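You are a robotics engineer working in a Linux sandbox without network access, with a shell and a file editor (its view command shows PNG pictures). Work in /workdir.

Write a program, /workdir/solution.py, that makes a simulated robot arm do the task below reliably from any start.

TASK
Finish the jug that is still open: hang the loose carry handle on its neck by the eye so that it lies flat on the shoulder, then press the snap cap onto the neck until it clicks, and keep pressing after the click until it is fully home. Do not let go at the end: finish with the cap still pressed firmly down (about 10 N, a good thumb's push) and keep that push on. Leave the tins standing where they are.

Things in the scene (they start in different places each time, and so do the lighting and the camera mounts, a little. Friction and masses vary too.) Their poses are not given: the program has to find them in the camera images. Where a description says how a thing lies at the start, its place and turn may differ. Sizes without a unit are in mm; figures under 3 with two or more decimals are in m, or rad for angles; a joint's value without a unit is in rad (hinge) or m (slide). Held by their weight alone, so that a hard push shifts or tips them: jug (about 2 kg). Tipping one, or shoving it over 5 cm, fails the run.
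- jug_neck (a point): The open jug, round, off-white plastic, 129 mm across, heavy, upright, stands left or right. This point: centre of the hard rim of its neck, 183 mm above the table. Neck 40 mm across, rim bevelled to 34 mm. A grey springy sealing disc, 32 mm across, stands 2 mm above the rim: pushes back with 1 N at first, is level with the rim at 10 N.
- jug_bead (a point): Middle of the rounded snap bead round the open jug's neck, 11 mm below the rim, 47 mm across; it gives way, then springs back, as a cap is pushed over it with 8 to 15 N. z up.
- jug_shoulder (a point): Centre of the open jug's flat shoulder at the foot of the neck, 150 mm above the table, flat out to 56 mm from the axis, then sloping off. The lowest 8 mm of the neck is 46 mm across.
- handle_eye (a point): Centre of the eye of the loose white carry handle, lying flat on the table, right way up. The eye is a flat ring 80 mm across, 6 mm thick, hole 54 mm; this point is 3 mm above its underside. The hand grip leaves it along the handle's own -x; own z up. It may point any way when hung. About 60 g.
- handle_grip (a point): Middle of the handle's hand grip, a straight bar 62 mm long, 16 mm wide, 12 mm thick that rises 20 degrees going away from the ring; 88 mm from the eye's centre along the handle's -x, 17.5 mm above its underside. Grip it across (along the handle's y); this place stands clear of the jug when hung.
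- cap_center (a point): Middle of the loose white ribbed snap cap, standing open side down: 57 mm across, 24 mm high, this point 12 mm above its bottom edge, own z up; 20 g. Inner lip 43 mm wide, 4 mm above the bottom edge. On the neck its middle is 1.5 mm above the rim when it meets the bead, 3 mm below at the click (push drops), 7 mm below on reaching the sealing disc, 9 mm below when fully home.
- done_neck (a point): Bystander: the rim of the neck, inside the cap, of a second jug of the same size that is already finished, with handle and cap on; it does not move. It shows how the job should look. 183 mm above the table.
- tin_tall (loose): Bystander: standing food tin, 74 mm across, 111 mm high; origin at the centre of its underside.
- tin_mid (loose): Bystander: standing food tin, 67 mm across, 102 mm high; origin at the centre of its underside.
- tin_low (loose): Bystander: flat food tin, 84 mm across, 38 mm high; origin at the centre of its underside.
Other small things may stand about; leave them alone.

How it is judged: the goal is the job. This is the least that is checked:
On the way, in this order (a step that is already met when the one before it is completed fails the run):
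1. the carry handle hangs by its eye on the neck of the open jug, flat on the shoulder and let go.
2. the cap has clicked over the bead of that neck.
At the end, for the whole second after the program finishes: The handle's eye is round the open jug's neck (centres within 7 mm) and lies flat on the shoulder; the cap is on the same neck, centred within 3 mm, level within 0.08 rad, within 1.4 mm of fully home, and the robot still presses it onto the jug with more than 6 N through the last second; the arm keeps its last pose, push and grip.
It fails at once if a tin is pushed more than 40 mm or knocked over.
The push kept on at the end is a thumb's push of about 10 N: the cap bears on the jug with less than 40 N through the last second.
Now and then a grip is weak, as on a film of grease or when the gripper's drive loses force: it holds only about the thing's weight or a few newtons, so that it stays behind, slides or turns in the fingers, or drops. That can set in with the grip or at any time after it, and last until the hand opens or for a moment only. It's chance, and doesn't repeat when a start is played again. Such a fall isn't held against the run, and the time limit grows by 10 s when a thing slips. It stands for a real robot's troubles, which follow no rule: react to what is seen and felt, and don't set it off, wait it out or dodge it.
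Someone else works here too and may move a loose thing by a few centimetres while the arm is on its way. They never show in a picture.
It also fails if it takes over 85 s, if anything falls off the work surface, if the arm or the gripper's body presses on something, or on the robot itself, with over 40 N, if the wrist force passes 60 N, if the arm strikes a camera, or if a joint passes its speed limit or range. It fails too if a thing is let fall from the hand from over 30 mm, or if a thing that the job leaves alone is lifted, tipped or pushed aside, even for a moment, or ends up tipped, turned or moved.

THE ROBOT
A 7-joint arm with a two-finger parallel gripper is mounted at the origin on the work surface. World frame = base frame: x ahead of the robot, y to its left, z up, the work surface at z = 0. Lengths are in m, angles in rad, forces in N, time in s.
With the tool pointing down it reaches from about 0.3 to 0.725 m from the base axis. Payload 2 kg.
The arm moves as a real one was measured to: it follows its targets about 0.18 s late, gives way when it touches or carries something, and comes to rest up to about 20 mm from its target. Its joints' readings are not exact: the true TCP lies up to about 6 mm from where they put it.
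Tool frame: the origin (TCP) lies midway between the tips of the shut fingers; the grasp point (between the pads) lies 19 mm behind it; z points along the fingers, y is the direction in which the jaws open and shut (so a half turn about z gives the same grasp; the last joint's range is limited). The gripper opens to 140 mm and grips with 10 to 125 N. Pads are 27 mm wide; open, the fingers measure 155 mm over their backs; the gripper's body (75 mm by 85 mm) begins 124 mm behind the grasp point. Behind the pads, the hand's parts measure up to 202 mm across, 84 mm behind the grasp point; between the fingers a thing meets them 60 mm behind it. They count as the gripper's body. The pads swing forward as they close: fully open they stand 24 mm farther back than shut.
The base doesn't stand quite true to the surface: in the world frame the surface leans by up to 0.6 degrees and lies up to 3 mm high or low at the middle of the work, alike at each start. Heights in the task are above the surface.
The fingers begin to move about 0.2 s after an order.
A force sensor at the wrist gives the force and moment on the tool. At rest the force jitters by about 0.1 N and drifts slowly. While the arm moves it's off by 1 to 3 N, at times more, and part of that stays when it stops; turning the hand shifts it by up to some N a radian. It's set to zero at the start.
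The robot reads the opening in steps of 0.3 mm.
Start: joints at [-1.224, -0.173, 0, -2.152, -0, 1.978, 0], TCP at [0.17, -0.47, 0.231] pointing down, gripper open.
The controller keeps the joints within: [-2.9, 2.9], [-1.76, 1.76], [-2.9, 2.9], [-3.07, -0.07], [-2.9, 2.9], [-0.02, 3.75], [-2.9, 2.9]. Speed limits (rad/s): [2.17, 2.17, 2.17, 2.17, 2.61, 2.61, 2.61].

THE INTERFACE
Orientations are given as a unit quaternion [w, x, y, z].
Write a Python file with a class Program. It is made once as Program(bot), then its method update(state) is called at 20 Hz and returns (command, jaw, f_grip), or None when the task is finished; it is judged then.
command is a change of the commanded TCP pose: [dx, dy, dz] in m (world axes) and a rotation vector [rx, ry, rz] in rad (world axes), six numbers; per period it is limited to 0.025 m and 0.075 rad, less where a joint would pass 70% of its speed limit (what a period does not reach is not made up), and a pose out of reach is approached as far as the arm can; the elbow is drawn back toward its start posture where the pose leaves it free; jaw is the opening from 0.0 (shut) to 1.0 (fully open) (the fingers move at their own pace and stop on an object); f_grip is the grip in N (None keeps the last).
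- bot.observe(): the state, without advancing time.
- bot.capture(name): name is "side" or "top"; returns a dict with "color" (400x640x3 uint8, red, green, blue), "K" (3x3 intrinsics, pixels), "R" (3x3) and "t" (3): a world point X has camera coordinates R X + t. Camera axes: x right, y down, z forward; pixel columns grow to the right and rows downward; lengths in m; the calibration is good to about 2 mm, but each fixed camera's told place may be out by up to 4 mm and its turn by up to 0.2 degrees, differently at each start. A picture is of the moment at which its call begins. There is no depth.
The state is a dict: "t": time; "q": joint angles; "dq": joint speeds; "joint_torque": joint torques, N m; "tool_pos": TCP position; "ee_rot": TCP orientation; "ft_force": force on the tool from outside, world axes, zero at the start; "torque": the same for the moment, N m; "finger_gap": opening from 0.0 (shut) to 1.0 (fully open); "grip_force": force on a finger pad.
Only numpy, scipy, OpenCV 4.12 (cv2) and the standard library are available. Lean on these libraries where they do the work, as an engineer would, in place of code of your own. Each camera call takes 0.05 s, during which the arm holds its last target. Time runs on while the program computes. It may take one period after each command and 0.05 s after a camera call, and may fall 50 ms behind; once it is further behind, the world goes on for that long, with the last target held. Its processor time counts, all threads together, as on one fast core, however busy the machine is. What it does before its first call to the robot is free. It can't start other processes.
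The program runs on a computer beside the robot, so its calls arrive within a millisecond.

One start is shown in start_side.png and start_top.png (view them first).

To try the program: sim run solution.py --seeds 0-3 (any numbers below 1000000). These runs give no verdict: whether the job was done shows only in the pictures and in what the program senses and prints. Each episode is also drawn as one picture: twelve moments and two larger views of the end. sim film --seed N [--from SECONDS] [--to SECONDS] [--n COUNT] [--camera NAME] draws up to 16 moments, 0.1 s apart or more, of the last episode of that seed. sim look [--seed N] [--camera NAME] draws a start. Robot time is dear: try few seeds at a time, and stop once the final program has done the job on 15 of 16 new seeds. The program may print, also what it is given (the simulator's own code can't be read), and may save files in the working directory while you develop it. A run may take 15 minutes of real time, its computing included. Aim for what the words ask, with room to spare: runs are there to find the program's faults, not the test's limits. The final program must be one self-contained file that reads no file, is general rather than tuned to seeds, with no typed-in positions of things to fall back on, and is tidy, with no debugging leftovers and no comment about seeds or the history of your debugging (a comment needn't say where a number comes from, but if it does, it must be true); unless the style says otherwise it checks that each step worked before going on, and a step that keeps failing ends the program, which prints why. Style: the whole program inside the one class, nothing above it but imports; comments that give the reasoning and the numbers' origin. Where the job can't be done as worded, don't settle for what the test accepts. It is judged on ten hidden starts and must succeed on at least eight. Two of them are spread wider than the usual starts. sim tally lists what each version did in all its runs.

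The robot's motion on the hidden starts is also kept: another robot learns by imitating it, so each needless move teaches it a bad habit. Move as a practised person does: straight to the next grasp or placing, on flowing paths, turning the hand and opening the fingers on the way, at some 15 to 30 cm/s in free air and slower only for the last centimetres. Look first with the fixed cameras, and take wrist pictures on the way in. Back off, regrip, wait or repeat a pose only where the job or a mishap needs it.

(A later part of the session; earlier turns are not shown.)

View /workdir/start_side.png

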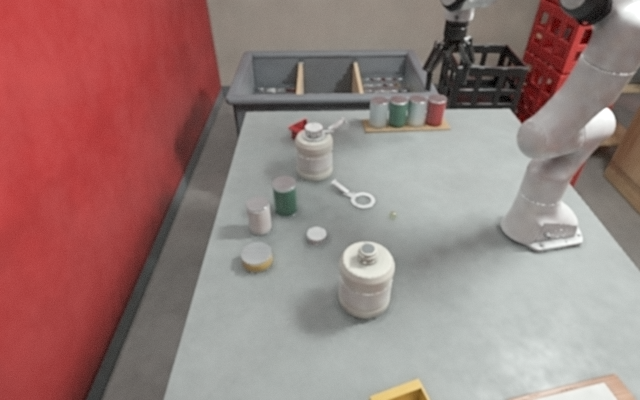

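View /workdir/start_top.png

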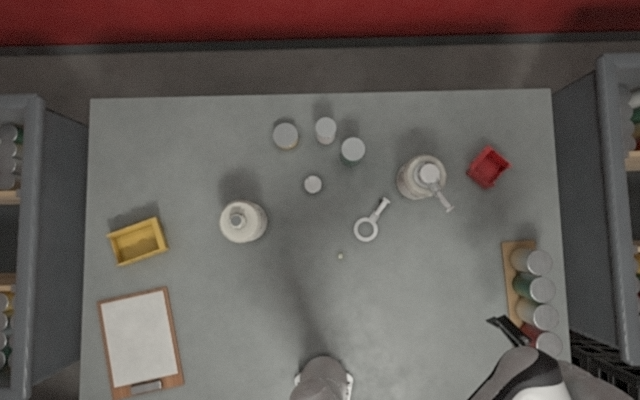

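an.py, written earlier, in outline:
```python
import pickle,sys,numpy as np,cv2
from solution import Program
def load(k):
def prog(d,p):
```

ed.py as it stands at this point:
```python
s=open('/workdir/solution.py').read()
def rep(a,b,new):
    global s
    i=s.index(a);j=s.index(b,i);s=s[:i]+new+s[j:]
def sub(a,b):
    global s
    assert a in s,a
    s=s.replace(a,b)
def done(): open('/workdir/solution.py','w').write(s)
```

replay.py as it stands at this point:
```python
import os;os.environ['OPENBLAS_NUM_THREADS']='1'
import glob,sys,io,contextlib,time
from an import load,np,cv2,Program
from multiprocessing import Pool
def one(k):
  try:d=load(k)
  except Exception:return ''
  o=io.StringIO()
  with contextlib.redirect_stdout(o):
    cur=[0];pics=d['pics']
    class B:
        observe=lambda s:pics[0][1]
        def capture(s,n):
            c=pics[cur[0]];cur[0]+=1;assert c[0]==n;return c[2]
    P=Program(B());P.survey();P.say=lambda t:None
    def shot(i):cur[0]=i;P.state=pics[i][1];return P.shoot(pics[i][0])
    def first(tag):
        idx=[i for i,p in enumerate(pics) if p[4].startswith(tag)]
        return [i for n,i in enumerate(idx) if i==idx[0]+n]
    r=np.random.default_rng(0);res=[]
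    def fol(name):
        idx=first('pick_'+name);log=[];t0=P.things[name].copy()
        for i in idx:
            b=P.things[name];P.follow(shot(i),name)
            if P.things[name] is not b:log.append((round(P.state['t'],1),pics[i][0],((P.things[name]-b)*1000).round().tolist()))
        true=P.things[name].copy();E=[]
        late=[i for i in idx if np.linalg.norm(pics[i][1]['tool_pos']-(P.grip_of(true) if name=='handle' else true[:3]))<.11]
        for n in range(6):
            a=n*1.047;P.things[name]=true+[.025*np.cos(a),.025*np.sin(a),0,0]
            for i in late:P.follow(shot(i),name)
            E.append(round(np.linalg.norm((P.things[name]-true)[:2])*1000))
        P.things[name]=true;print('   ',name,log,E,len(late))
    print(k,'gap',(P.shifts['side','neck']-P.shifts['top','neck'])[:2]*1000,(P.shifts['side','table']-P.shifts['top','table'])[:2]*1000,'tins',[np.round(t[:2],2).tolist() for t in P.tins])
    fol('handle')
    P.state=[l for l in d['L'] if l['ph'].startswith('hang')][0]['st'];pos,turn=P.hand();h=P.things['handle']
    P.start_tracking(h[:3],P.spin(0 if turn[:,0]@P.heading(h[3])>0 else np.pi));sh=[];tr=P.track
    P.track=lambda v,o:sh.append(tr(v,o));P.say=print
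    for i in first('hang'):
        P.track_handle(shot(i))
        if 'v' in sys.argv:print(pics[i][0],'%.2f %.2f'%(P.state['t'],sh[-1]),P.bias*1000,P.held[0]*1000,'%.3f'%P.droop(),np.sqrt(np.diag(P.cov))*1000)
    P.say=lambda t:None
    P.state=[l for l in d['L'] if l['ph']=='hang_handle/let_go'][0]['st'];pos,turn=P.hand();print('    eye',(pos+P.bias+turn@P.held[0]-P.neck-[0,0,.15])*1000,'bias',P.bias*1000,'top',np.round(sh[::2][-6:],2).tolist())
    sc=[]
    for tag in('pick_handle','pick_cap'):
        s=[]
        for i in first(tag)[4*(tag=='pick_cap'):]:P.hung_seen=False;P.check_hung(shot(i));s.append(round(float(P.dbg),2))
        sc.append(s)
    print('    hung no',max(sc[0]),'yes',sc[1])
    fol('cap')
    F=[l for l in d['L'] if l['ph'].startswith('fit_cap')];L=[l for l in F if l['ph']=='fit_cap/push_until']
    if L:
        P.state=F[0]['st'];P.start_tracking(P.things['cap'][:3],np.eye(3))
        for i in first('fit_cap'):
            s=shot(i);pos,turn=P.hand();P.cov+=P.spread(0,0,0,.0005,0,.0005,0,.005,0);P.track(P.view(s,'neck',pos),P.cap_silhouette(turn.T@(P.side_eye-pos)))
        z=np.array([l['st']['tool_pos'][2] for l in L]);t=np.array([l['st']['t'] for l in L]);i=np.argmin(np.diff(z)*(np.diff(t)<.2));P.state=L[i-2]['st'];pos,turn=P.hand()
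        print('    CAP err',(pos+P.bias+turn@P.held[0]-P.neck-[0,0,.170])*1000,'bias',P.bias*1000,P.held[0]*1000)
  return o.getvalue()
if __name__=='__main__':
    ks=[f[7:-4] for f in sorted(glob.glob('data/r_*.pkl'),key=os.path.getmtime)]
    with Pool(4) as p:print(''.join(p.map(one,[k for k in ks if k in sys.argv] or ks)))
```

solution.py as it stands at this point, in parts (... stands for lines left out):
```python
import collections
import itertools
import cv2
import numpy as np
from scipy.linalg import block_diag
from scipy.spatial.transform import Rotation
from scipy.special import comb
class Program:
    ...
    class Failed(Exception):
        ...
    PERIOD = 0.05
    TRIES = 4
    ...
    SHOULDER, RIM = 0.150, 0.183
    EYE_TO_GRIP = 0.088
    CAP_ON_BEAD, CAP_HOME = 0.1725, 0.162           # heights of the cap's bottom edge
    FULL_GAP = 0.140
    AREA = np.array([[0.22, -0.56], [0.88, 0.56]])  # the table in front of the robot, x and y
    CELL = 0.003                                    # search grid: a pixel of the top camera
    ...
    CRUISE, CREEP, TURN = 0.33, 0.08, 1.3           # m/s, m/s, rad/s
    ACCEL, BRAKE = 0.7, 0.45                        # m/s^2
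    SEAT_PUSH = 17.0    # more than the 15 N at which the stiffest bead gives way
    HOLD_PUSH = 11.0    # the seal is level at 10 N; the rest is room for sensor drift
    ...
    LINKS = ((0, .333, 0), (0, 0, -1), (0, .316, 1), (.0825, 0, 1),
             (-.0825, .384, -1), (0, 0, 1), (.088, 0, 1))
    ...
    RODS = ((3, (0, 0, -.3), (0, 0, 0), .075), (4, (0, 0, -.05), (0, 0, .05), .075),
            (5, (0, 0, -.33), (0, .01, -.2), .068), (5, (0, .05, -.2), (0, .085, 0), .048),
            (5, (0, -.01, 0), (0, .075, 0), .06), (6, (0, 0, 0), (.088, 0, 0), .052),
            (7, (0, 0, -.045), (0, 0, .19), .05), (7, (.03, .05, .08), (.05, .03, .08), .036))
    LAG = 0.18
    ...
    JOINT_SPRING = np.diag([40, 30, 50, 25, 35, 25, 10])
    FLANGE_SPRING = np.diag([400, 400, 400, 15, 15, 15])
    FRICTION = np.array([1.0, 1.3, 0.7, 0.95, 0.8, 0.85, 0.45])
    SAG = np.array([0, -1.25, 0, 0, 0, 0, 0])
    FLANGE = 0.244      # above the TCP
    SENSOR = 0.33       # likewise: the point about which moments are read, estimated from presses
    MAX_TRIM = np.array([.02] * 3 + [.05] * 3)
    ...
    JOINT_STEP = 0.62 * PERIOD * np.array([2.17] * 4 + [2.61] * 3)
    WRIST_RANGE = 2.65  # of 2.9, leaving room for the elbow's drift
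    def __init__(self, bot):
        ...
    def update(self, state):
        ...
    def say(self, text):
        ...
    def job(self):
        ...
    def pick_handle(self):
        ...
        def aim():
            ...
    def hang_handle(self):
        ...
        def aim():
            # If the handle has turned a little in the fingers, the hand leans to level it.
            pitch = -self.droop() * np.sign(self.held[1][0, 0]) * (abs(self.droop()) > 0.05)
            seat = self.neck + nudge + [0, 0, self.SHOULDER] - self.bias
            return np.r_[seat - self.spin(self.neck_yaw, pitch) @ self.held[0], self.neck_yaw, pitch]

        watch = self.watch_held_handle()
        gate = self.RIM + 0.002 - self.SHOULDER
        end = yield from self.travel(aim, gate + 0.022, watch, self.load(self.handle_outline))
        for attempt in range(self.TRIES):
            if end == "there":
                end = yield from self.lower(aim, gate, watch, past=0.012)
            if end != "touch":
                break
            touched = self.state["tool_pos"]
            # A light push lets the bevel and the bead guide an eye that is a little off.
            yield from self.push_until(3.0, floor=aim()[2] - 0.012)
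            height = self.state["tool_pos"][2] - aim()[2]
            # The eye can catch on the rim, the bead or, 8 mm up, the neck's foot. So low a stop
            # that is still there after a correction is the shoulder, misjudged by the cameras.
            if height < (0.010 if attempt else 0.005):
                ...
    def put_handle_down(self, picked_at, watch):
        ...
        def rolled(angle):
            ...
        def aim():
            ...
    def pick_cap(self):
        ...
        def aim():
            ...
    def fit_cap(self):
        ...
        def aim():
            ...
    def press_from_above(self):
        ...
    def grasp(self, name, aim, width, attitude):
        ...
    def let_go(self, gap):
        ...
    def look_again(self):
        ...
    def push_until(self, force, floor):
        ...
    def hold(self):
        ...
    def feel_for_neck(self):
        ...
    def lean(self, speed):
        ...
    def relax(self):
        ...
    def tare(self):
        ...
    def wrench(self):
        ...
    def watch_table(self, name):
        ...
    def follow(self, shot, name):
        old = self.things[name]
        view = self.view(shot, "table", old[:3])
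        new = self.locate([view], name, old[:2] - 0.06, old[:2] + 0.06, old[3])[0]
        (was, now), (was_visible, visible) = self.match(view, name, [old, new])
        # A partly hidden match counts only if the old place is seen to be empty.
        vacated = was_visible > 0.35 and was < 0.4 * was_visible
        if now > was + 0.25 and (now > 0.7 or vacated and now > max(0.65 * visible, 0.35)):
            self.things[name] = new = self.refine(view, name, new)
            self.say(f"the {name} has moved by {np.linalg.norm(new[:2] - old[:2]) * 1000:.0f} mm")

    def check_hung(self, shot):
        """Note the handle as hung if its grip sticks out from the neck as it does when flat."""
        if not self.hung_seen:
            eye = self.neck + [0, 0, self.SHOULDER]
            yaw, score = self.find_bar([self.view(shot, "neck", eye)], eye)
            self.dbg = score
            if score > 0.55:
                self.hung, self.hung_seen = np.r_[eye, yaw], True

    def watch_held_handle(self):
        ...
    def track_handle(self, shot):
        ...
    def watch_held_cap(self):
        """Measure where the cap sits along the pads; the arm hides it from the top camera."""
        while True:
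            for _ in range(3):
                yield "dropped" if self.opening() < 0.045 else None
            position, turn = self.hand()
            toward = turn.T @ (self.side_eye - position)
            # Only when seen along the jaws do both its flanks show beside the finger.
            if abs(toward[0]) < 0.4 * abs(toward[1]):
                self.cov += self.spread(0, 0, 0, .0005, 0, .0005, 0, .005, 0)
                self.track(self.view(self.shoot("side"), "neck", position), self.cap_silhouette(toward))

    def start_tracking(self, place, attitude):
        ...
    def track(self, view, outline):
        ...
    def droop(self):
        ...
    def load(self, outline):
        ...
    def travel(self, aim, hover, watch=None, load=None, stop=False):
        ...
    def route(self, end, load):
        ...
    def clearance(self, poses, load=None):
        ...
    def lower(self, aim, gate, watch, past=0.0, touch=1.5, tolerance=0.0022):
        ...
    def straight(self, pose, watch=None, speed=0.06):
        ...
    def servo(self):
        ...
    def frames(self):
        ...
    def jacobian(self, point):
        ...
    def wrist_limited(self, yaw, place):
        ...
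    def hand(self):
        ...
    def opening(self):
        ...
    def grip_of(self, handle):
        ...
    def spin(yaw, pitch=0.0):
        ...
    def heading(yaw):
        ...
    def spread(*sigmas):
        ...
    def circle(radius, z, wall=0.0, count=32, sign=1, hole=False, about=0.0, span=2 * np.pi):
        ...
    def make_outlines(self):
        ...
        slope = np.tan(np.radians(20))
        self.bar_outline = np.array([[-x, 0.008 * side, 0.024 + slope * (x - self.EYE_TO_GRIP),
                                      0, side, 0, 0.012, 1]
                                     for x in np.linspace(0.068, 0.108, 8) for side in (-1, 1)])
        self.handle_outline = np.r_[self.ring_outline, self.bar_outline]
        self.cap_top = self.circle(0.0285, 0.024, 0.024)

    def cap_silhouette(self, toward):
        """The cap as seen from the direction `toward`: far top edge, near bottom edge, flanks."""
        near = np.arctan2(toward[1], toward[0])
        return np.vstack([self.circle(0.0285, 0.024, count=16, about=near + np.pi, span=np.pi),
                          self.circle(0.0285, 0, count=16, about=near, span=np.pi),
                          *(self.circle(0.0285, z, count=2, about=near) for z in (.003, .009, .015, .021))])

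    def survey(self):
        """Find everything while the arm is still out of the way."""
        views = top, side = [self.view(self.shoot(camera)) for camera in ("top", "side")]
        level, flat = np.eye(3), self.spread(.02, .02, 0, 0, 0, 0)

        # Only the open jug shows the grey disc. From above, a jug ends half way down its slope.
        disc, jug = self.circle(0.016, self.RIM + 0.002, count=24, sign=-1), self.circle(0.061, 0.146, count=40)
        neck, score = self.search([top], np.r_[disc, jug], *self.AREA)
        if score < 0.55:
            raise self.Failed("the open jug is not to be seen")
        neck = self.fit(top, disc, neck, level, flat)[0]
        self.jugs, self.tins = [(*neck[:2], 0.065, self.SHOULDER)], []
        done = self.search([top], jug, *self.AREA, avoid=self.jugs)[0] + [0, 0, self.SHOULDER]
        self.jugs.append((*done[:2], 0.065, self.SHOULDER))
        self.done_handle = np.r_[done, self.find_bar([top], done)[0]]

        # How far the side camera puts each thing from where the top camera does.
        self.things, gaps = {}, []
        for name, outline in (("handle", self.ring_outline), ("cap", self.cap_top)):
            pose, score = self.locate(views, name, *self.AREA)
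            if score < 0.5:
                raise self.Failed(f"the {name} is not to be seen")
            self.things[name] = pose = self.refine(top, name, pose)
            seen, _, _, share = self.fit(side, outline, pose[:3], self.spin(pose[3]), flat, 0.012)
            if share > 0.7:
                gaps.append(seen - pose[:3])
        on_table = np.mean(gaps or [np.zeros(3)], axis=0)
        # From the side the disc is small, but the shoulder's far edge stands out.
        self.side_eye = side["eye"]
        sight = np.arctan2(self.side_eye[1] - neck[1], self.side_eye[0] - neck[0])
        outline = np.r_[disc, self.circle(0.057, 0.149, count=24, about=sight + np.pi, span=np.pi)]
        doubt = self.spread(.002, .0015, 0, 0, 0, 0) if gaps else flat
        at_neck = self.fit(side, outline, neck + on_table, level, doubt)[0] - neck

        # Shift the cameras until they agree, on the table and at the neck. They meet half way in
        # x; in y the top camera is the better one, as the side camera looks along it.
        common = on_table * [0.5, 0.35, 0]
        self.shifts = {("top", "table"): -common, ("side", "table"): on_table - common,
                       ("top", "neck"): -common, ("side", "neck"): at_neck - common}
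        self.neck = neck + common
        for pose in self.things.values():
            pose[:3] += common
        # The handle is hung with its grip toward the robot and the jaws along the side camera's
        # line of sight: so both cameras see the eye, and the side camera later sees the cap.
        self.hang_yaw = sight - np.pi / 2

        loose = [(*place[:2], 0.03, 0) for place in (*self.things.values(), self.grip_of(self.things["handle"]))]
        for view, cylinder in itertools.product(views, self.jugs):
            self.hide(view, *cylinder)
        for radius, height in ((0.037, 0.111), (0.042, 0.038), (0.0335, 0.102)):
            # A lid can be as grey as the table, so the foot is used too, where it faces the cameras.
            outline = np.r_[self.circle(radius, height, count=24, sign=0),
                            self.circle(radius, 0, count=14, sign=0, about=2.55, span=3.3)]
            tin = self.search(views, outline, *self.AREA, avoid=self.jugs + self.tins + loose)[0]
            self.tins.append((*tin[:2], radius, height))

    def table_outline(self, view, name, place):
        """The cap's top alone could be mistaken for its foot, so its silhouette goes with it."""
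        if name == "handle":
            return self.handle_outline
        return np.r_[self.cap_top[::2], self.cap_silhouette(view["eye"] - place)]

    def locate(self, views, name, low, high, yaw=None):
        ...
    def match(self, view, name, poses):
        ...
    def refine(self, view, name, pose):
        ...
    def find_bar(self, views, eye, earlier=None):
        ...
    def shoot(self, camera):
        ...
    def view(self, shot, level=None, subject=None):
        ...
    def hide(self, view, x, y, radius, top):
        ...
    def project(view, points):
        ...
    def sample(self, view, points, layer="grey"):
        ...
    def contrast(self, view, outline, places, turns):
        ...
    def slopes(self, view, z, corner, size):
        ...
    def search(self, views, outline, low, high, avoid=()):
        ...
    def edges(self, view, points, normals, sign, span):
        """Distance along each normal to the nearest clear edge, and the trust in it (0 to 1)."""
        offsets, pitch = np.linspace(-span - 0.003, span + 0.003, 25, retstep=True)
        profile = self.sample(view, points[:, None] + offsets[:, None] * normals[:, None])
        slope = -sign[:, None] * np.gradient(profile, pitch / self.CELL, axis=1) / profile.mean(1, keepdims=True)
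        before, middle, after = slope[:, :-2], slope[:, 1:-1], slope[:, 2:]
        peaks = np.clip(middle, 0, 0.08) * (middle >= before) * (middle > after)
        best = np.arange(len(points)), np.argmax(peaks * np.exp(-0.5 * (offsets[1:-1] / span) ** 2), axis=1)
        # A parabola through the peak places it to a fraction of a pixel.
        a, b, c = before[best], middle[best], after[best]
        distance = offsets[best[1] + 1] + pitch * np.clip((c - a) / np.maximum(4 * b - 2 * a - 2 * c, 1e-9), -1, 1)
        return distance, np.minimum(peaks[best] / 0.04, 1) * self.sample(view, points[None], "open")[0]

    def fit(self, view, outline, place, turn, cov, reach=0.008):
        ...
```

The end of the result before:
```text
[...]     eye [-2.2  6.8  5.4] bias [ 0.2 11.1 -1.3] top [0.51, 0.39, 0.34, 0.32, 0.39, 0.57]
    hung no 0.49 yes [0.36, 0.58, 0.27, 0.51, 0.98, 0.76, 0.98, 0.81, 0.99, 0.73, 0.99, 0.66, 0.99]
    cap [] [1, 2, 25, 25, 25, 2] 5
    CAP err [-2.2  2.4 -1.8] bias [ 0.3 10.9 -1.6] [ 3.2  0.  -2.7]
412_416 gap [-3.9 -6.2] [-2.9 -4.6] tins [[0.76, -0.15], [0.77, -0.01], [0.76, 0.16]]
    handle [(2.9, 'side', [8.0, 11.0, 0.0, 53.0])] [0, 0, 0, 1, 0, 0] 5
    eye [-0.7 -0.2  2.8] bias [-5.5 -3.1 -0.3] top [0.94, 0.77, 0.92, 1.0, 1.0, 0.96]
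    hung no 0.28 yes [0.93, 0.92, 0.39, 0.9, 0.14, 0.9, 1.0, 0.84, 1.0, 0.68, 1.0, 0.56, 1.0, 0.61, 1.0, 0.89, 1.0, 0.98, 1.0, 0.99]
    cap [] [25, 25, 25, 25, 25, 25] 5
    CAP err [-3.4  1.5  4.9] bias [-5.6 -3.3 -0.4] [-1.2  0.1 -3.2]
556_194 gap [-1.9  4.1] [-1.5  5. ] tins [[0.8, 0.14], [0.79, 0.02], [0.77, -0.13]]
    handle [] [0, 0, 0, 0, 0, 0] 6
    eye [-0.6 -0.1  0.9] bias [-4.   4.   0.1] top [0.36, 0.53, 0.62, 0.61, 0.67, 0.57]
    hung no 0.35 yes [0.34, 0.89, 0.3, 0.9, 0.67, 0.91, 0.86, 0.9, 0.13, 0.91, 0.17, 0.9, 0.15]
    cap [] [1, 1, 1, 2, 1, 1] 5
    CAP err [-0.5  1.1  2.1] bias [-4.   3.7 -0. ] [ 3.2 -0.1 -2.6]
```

```bash
cd /workdir; cat > v8.py <<'E'
from an import *
out=[]
for k in sys.argv[1:]:
    d=load(k);pics=d['pics'];cur=[0]
    class B:
        observe=lambda s:pics[0][1]
        def capture(s,n):cur[0]+=1;return pics[cur[0]-1][2]
    P=Program(B());P.survey();c=P.things['cap'];row=[]
    for tag,n in(('pick_cap',7),('fit_cap',7)):
      idx=[i for i,p in enumerate(pics) if p[4].startswith(tag) and p[0]=='side'][-n:]
      for i in idx:
        cur[0]=i;P.state=pics[i][1];v=P.view(P.shoot('side'),'table',c[:3]);u=P.project(v,c[:3]+[0,0,.02] if tag=='pick_cap' else P.state['tool_pos'])
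        im=cv2.resize(cv2.getRectSubPix(np.ascontiguousarray(pics[i][2]['color'][:,:,::-1]),(54,54),tuple(u.tolist())),None,fx=5,fy=5,interpolation=cv2.INTER_CUBIC)
        m=P.match(v,'cap',[c]);t=P.contrast(v,P.cap_top,c[None,:3],np.eye(3)[None]);cv2.putText(im,'z%d %.2f/%.2f top %.2f/%.2f'%(P.state['tool_pos'][2]*1000,m[0][0],m[1][0],t[0][0],t[1][0]),(2,14),0,.45,(0,255,255));out.append(im)
      out+=[out[0]*0]*(-len(out)%7)
cv2.imwrite('a.png',np.vstack([np.hstack(out[i:i+7]) for i in range(0,len(out),7)]))
E
python3 v8.py 412_416 483_364 674_-206
```

View /workdir/a.png

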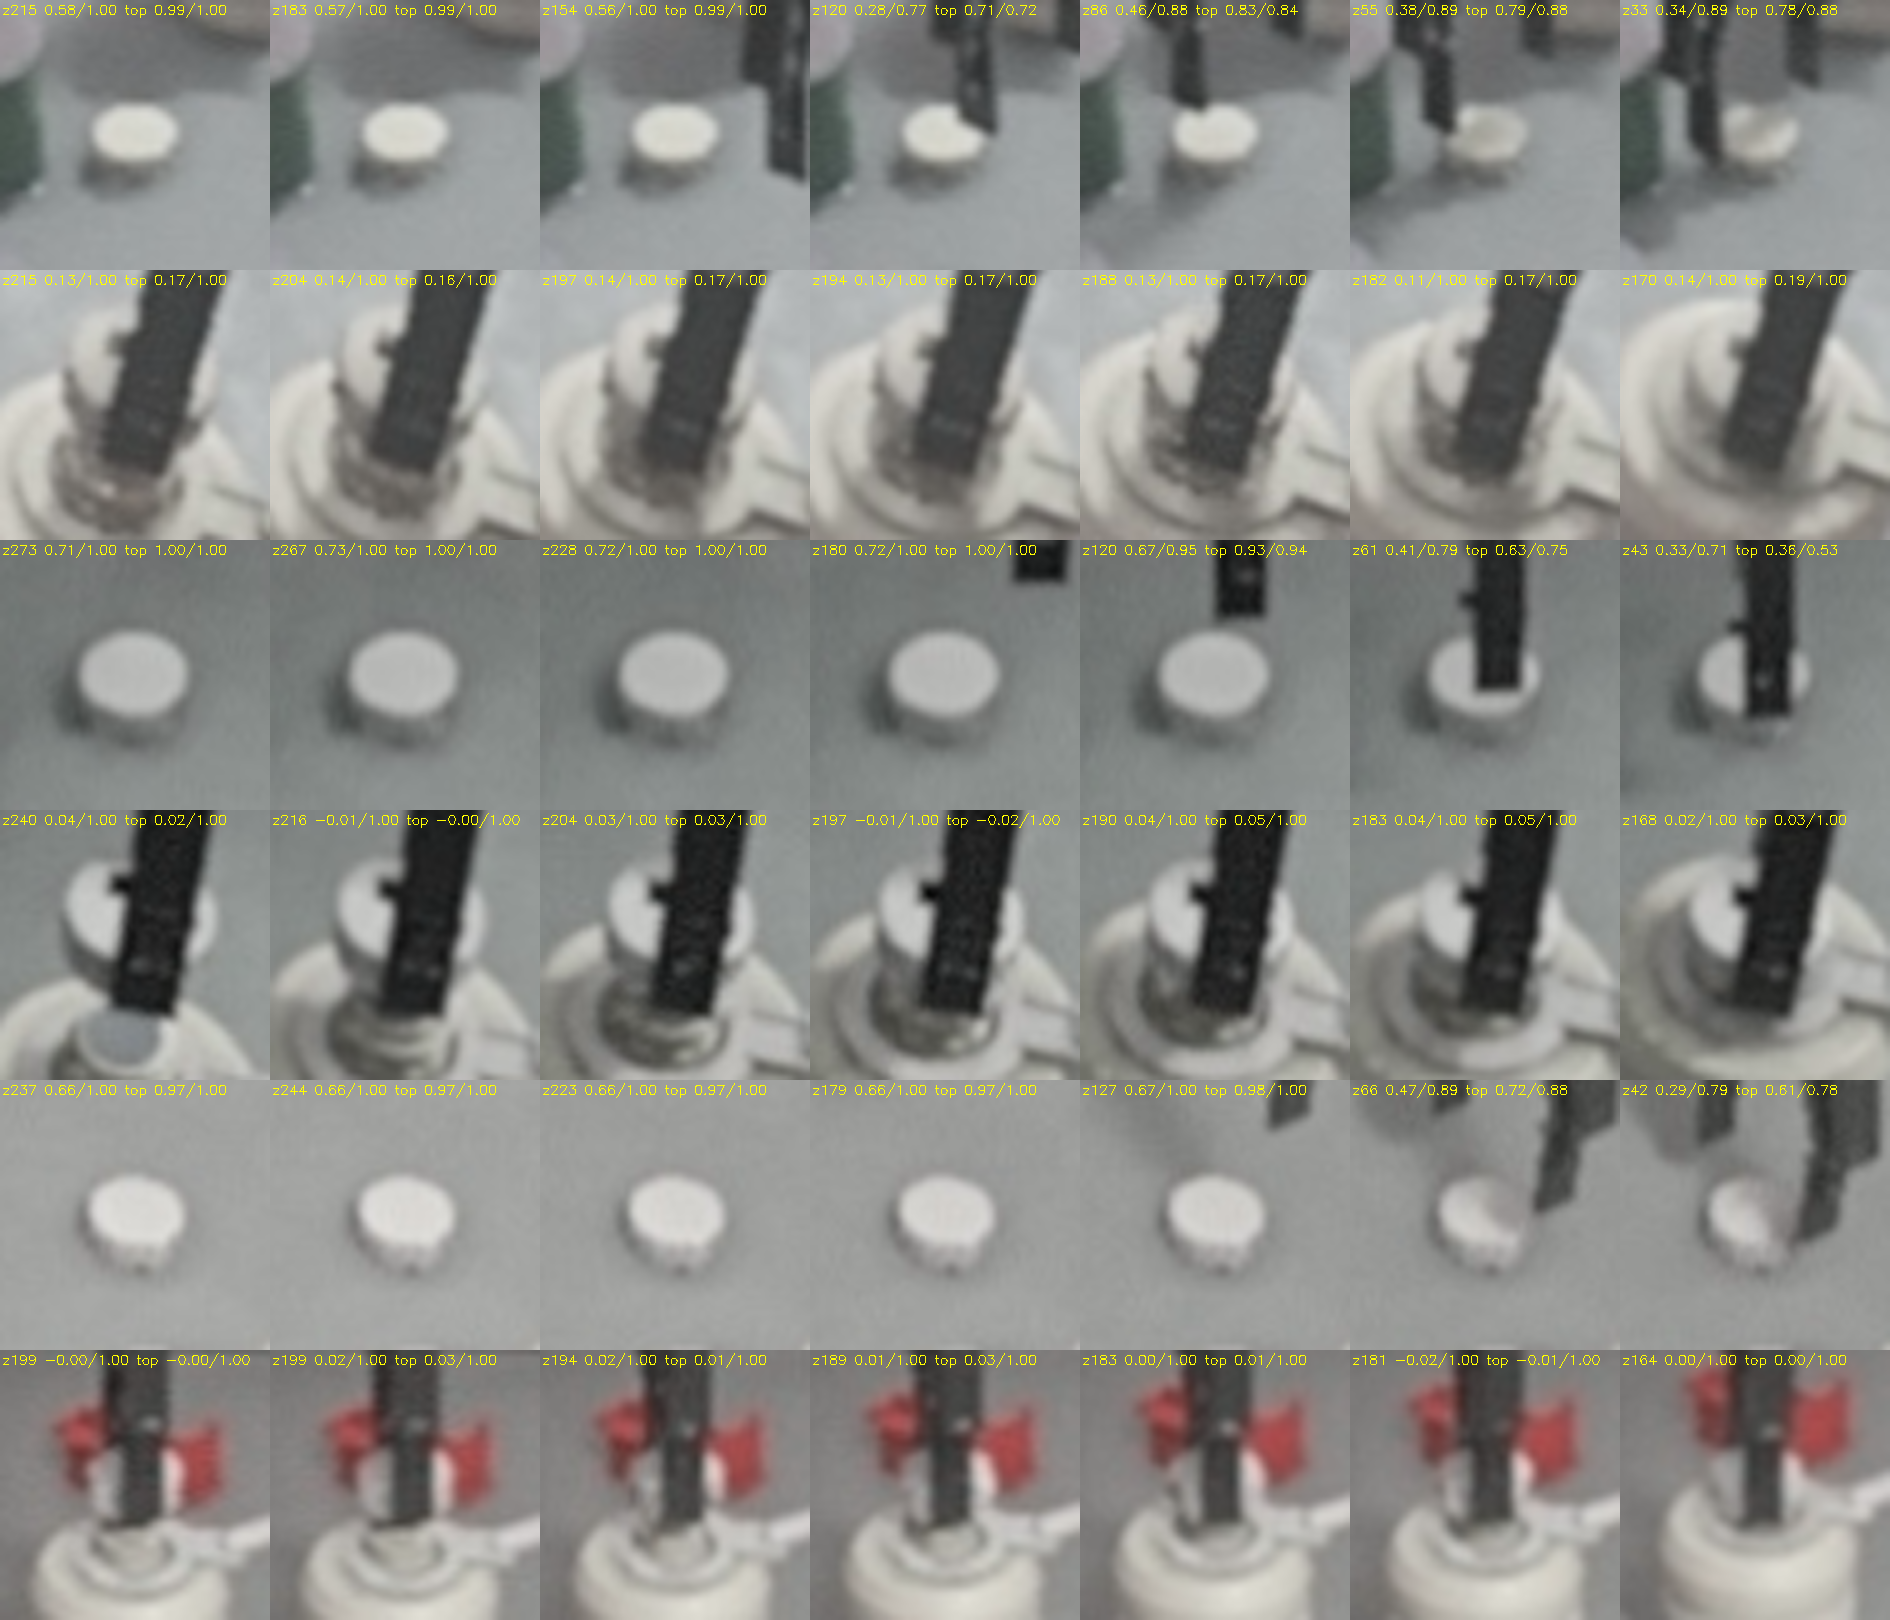

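```bash
cd /workdir; python3 - <<'E'
from ed import *
rep("    def cap_silhouette","    def survey",'''    def cap_outline(self, toward, wall_sign):
        """The cap as seen from the direction `toward`: its top, near bottom edge and flanks."""
        near = np.arctan2(toward[1], toward[0])
        return np.vstack([self.cap_top, self.circle(0.0285, 0, count=8, sign=wall_sign, about=near, span=np.pi),
                          *(self.circle(0.0285, z, count=2, sign=wall_sign, about=near) for z in (.006, .016))])

''')
sub("np.r_[self.cap_top[::2], self.cap_silhouette(view[\"eye\"] - place)]","self.cap_outline(view[\"eye\"] - place, 1)")
sub("so its silhouette goes with it","so its wall goes with it")
sub("self.cap_silhouette(toward))","self.cap_outline(toward, 0))")
sub("            # Only when seen along the jaws do both its flanks show beside the finger.\n            if abs(toward[0]) < 0.4 * abs(toward[1]):",
"""            # Only when seen along the jaws do both its flanks show beside the finger, and close
            # above the neck it is white on white.
            if abs(toward[0]) < 0.4 * abs(toward[1]) and np.linalg.norm(position - self.neck - [0, 0, self.RIM]) > 0.035:""")
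sub("        slope = -sign[:, None] * np.gradient(profile, pitch / self.CELL, axis=1) / profile.mean(1, keepdims=True)\n","        slope = np.gradient(profile, pitch / self.CELL, axis=1) / profile.mean(1, keepdims=True)\n        slope = np.where(sign[:, None] == 0, abs(slope), -sign[:, None] * slope)\n")
sub("(now > 0.7 or vacated and now > max(0.65 * visible, 0.35))","(now > 0.66 or vacated and now > max(0.6 * visible, 0.35))")
sub("            if score > 0.55:\n                self.hung,","            if score > 0.75:\n                self.hung,")
sub("0.010 if attempt else 0.005","0.010 if attempt else 0.006")
done()
r=open('replay.py').read()
r=r.replace("P.track(P.view(s,'neck',pos),P.cap_silhouette(turn.T@(P.side_eye-pos)))","np.linalg.norm(pos-P.neck-[0,0,.183])>.035 and P.track(P.view(s,'neck',pos),P.cap_outline(turn.T@(P.side_eye-pos),0))").replace("        P.state=F[0]['st'];P.start_tracking(P.things['cap'][:3],np.eye(3))","        P.state=F[0]['st'];P.start_tracking(P.things['cap'][:3],np.eye(3));h0=P.held[0]*1000;sh.clear()").replace("P.held[0]*1000)\n  return","P.held[0]*1000,h0,np.round(sh[-5:],2).tolist())\n  return")
open('replay.py','w').write(r)
E
python3 replay.py | grep -E "gap|cap|CAP" | cut -c1-170
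```

```text
575_-372 gap [ 1.7 -5.8] [ 1.6 -6.1] tins [[0.78, 0.16], [0.8, 0.04], [0.76, -0.16]]
    cap [] [3, 2, 2, 3, 3, 2] 6
    CAP err [-1.1  0.3 -1.2] bias [-3.1 11.6 -0.6] [ 3.2  0.  -1.9] [ 2.2  0.  -4.3] [0.91, 0.73, 0.85, 0.76, 0.75]
461_361 gap [-9.  -2.8] [-5.2 -1.6] tins [[0.75, -0.1], [0.74, 0.03], [0.77, 0.15]]
    cap [] [1, 2, 1, 3, 2, 1] 6
    CAP err [0.2 0.7 0.3] bias [-2.2  2.7 -1.7] [-6.5  0.  -3. ] [-1.6  0.  -2.7] [0.5, 0.57, 0.61, 0.62, 0.54]
544_362 gap [1.3 2.6] [1.5 2.9] tins [[0.75, 0.12], [0.79, -0.14], [0.81, -0.01]]
    cap [] [1, 1, 1, 1, 1, 1] 6
    CAP err [ 1.1  1.7 -2.7] bias [-2.   3.5  0.9] [ 1.1 -0.  -4.9] [ 0.8  0.  -5.9] [0.69, 0.65, 0.68, 0.65, 0.64]
537_-219 gap [-1.  -1.2] [-1.2 -1.3] tins [[0.75, 0.17], [0.83, -0.18], [0.8, -0.01]]
    cap [] [1, 1, 2, 1, 1, 1] 5
    CAP err [-0.5  1.1 -1.2] bias [-2.3  2.5  0.2] [ 2.2 -0.1 -4.6] [ 0.4  0.  -6. ] [0.6, 0.67, 0.64, 0.63, 0.6]
483_364 gap [1.1 0.1] [0.9 0.6] tins [[0.74, 0.16], [0.77, -0.16], [0.78, 0.01]]
    cap [] [2, 2, 2, 2, 2, 1] 5
    CAP err [0.4 1.5 1.2] bias [-4.8  0.  -0.8] [ 3.9 -0.1 -4.1] [ 3.1  0.  -5.1] [0.57, 0.56, 0.57, 0.53, 0.62]
527_402 gap [1.2 1.1] [2.6 4.4] tins [[0.76, 0.12], [0.82, -0.14], [0.76, 0.02]]
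    cap [] [1, 2, 1, 2, 2, 1] 5
    CAP err [0.9 0.6 2.1] bias [-4.4  2.1 -0.7] [ 5.9 -0.1 -3.5] [ 3.9  0.  -5.4] [0.36, 0.65, 0.5, 0.58, 0.44]
434_-332 gap [2.4 0.7] [2.6 0.6] tins [[0.76, -0.13], [0.79, 0.12], [0.76, -0.03]]
    cap [] [2, 2, 1, 2, 2, 1] 6
    CAP err [-1.1 -0.1 -0.8] bias [-0.9  3.9  0.2] [-1.6 -0.  -4.9] [-0.2  0.  -6. ] [0.56, 0.64, 0.78, 0.86, 0.79]
487_-291 gap [ 0.7 -0.2] [ 1.1 -0.6] tins [[0.78, -0.15], [0.74, 0.02], [0.77, 0.2]]
    cap [] [2, 1, 3, 2, 2, 1] 5
674_-206 gap [-1.4  6.5] [-1.1  6. ] tins [[0.78, -0.13], [0.81, -0.02], [0.77, 0.12]]
    cap [] [1, 1, 1, 1, 1, 1] 5
    CAP err [-2.3  2.3 -2.8] bias [ 0.2 10.8 -1.2] [ 3.2  0.  -4.1] [ 6.8  0.  -4.3] [0.8, 0.78, 0.83, 0.88]
412_416 gap [-3.9 -6.2] [-2.9 -4.6] tins [[0.76, -0.15], [0.77, -0.01], [0.76, 0.16]]
    cap [] [4, 2, 1, 1, 2, 1] 5
    CAP err [0.6 0.  2.5] bias [-5.5 -3.  -0.3] [-5.5 -0.  -5.7] [-2.1  0.  -5.3] [0.52, 0.5, 0.58, 0.57, 0.57]
556_194 gap [-1.9  4.1] [-1.5  5. ] tins [[0.8, 0.14], [0.79, 0.02], [0.77, -0.13]]
    cap [] [2, 0, 0, 2, 2, 1] 5
    CAP err [0.5 1.1 0.2] bias [-3.7  3.7  0.4] [ 3.9 -0.  -4.9] [ 2.8  0.  -6.4] [0.65, 0.74, 0.65, 0.62, 0.63]
```

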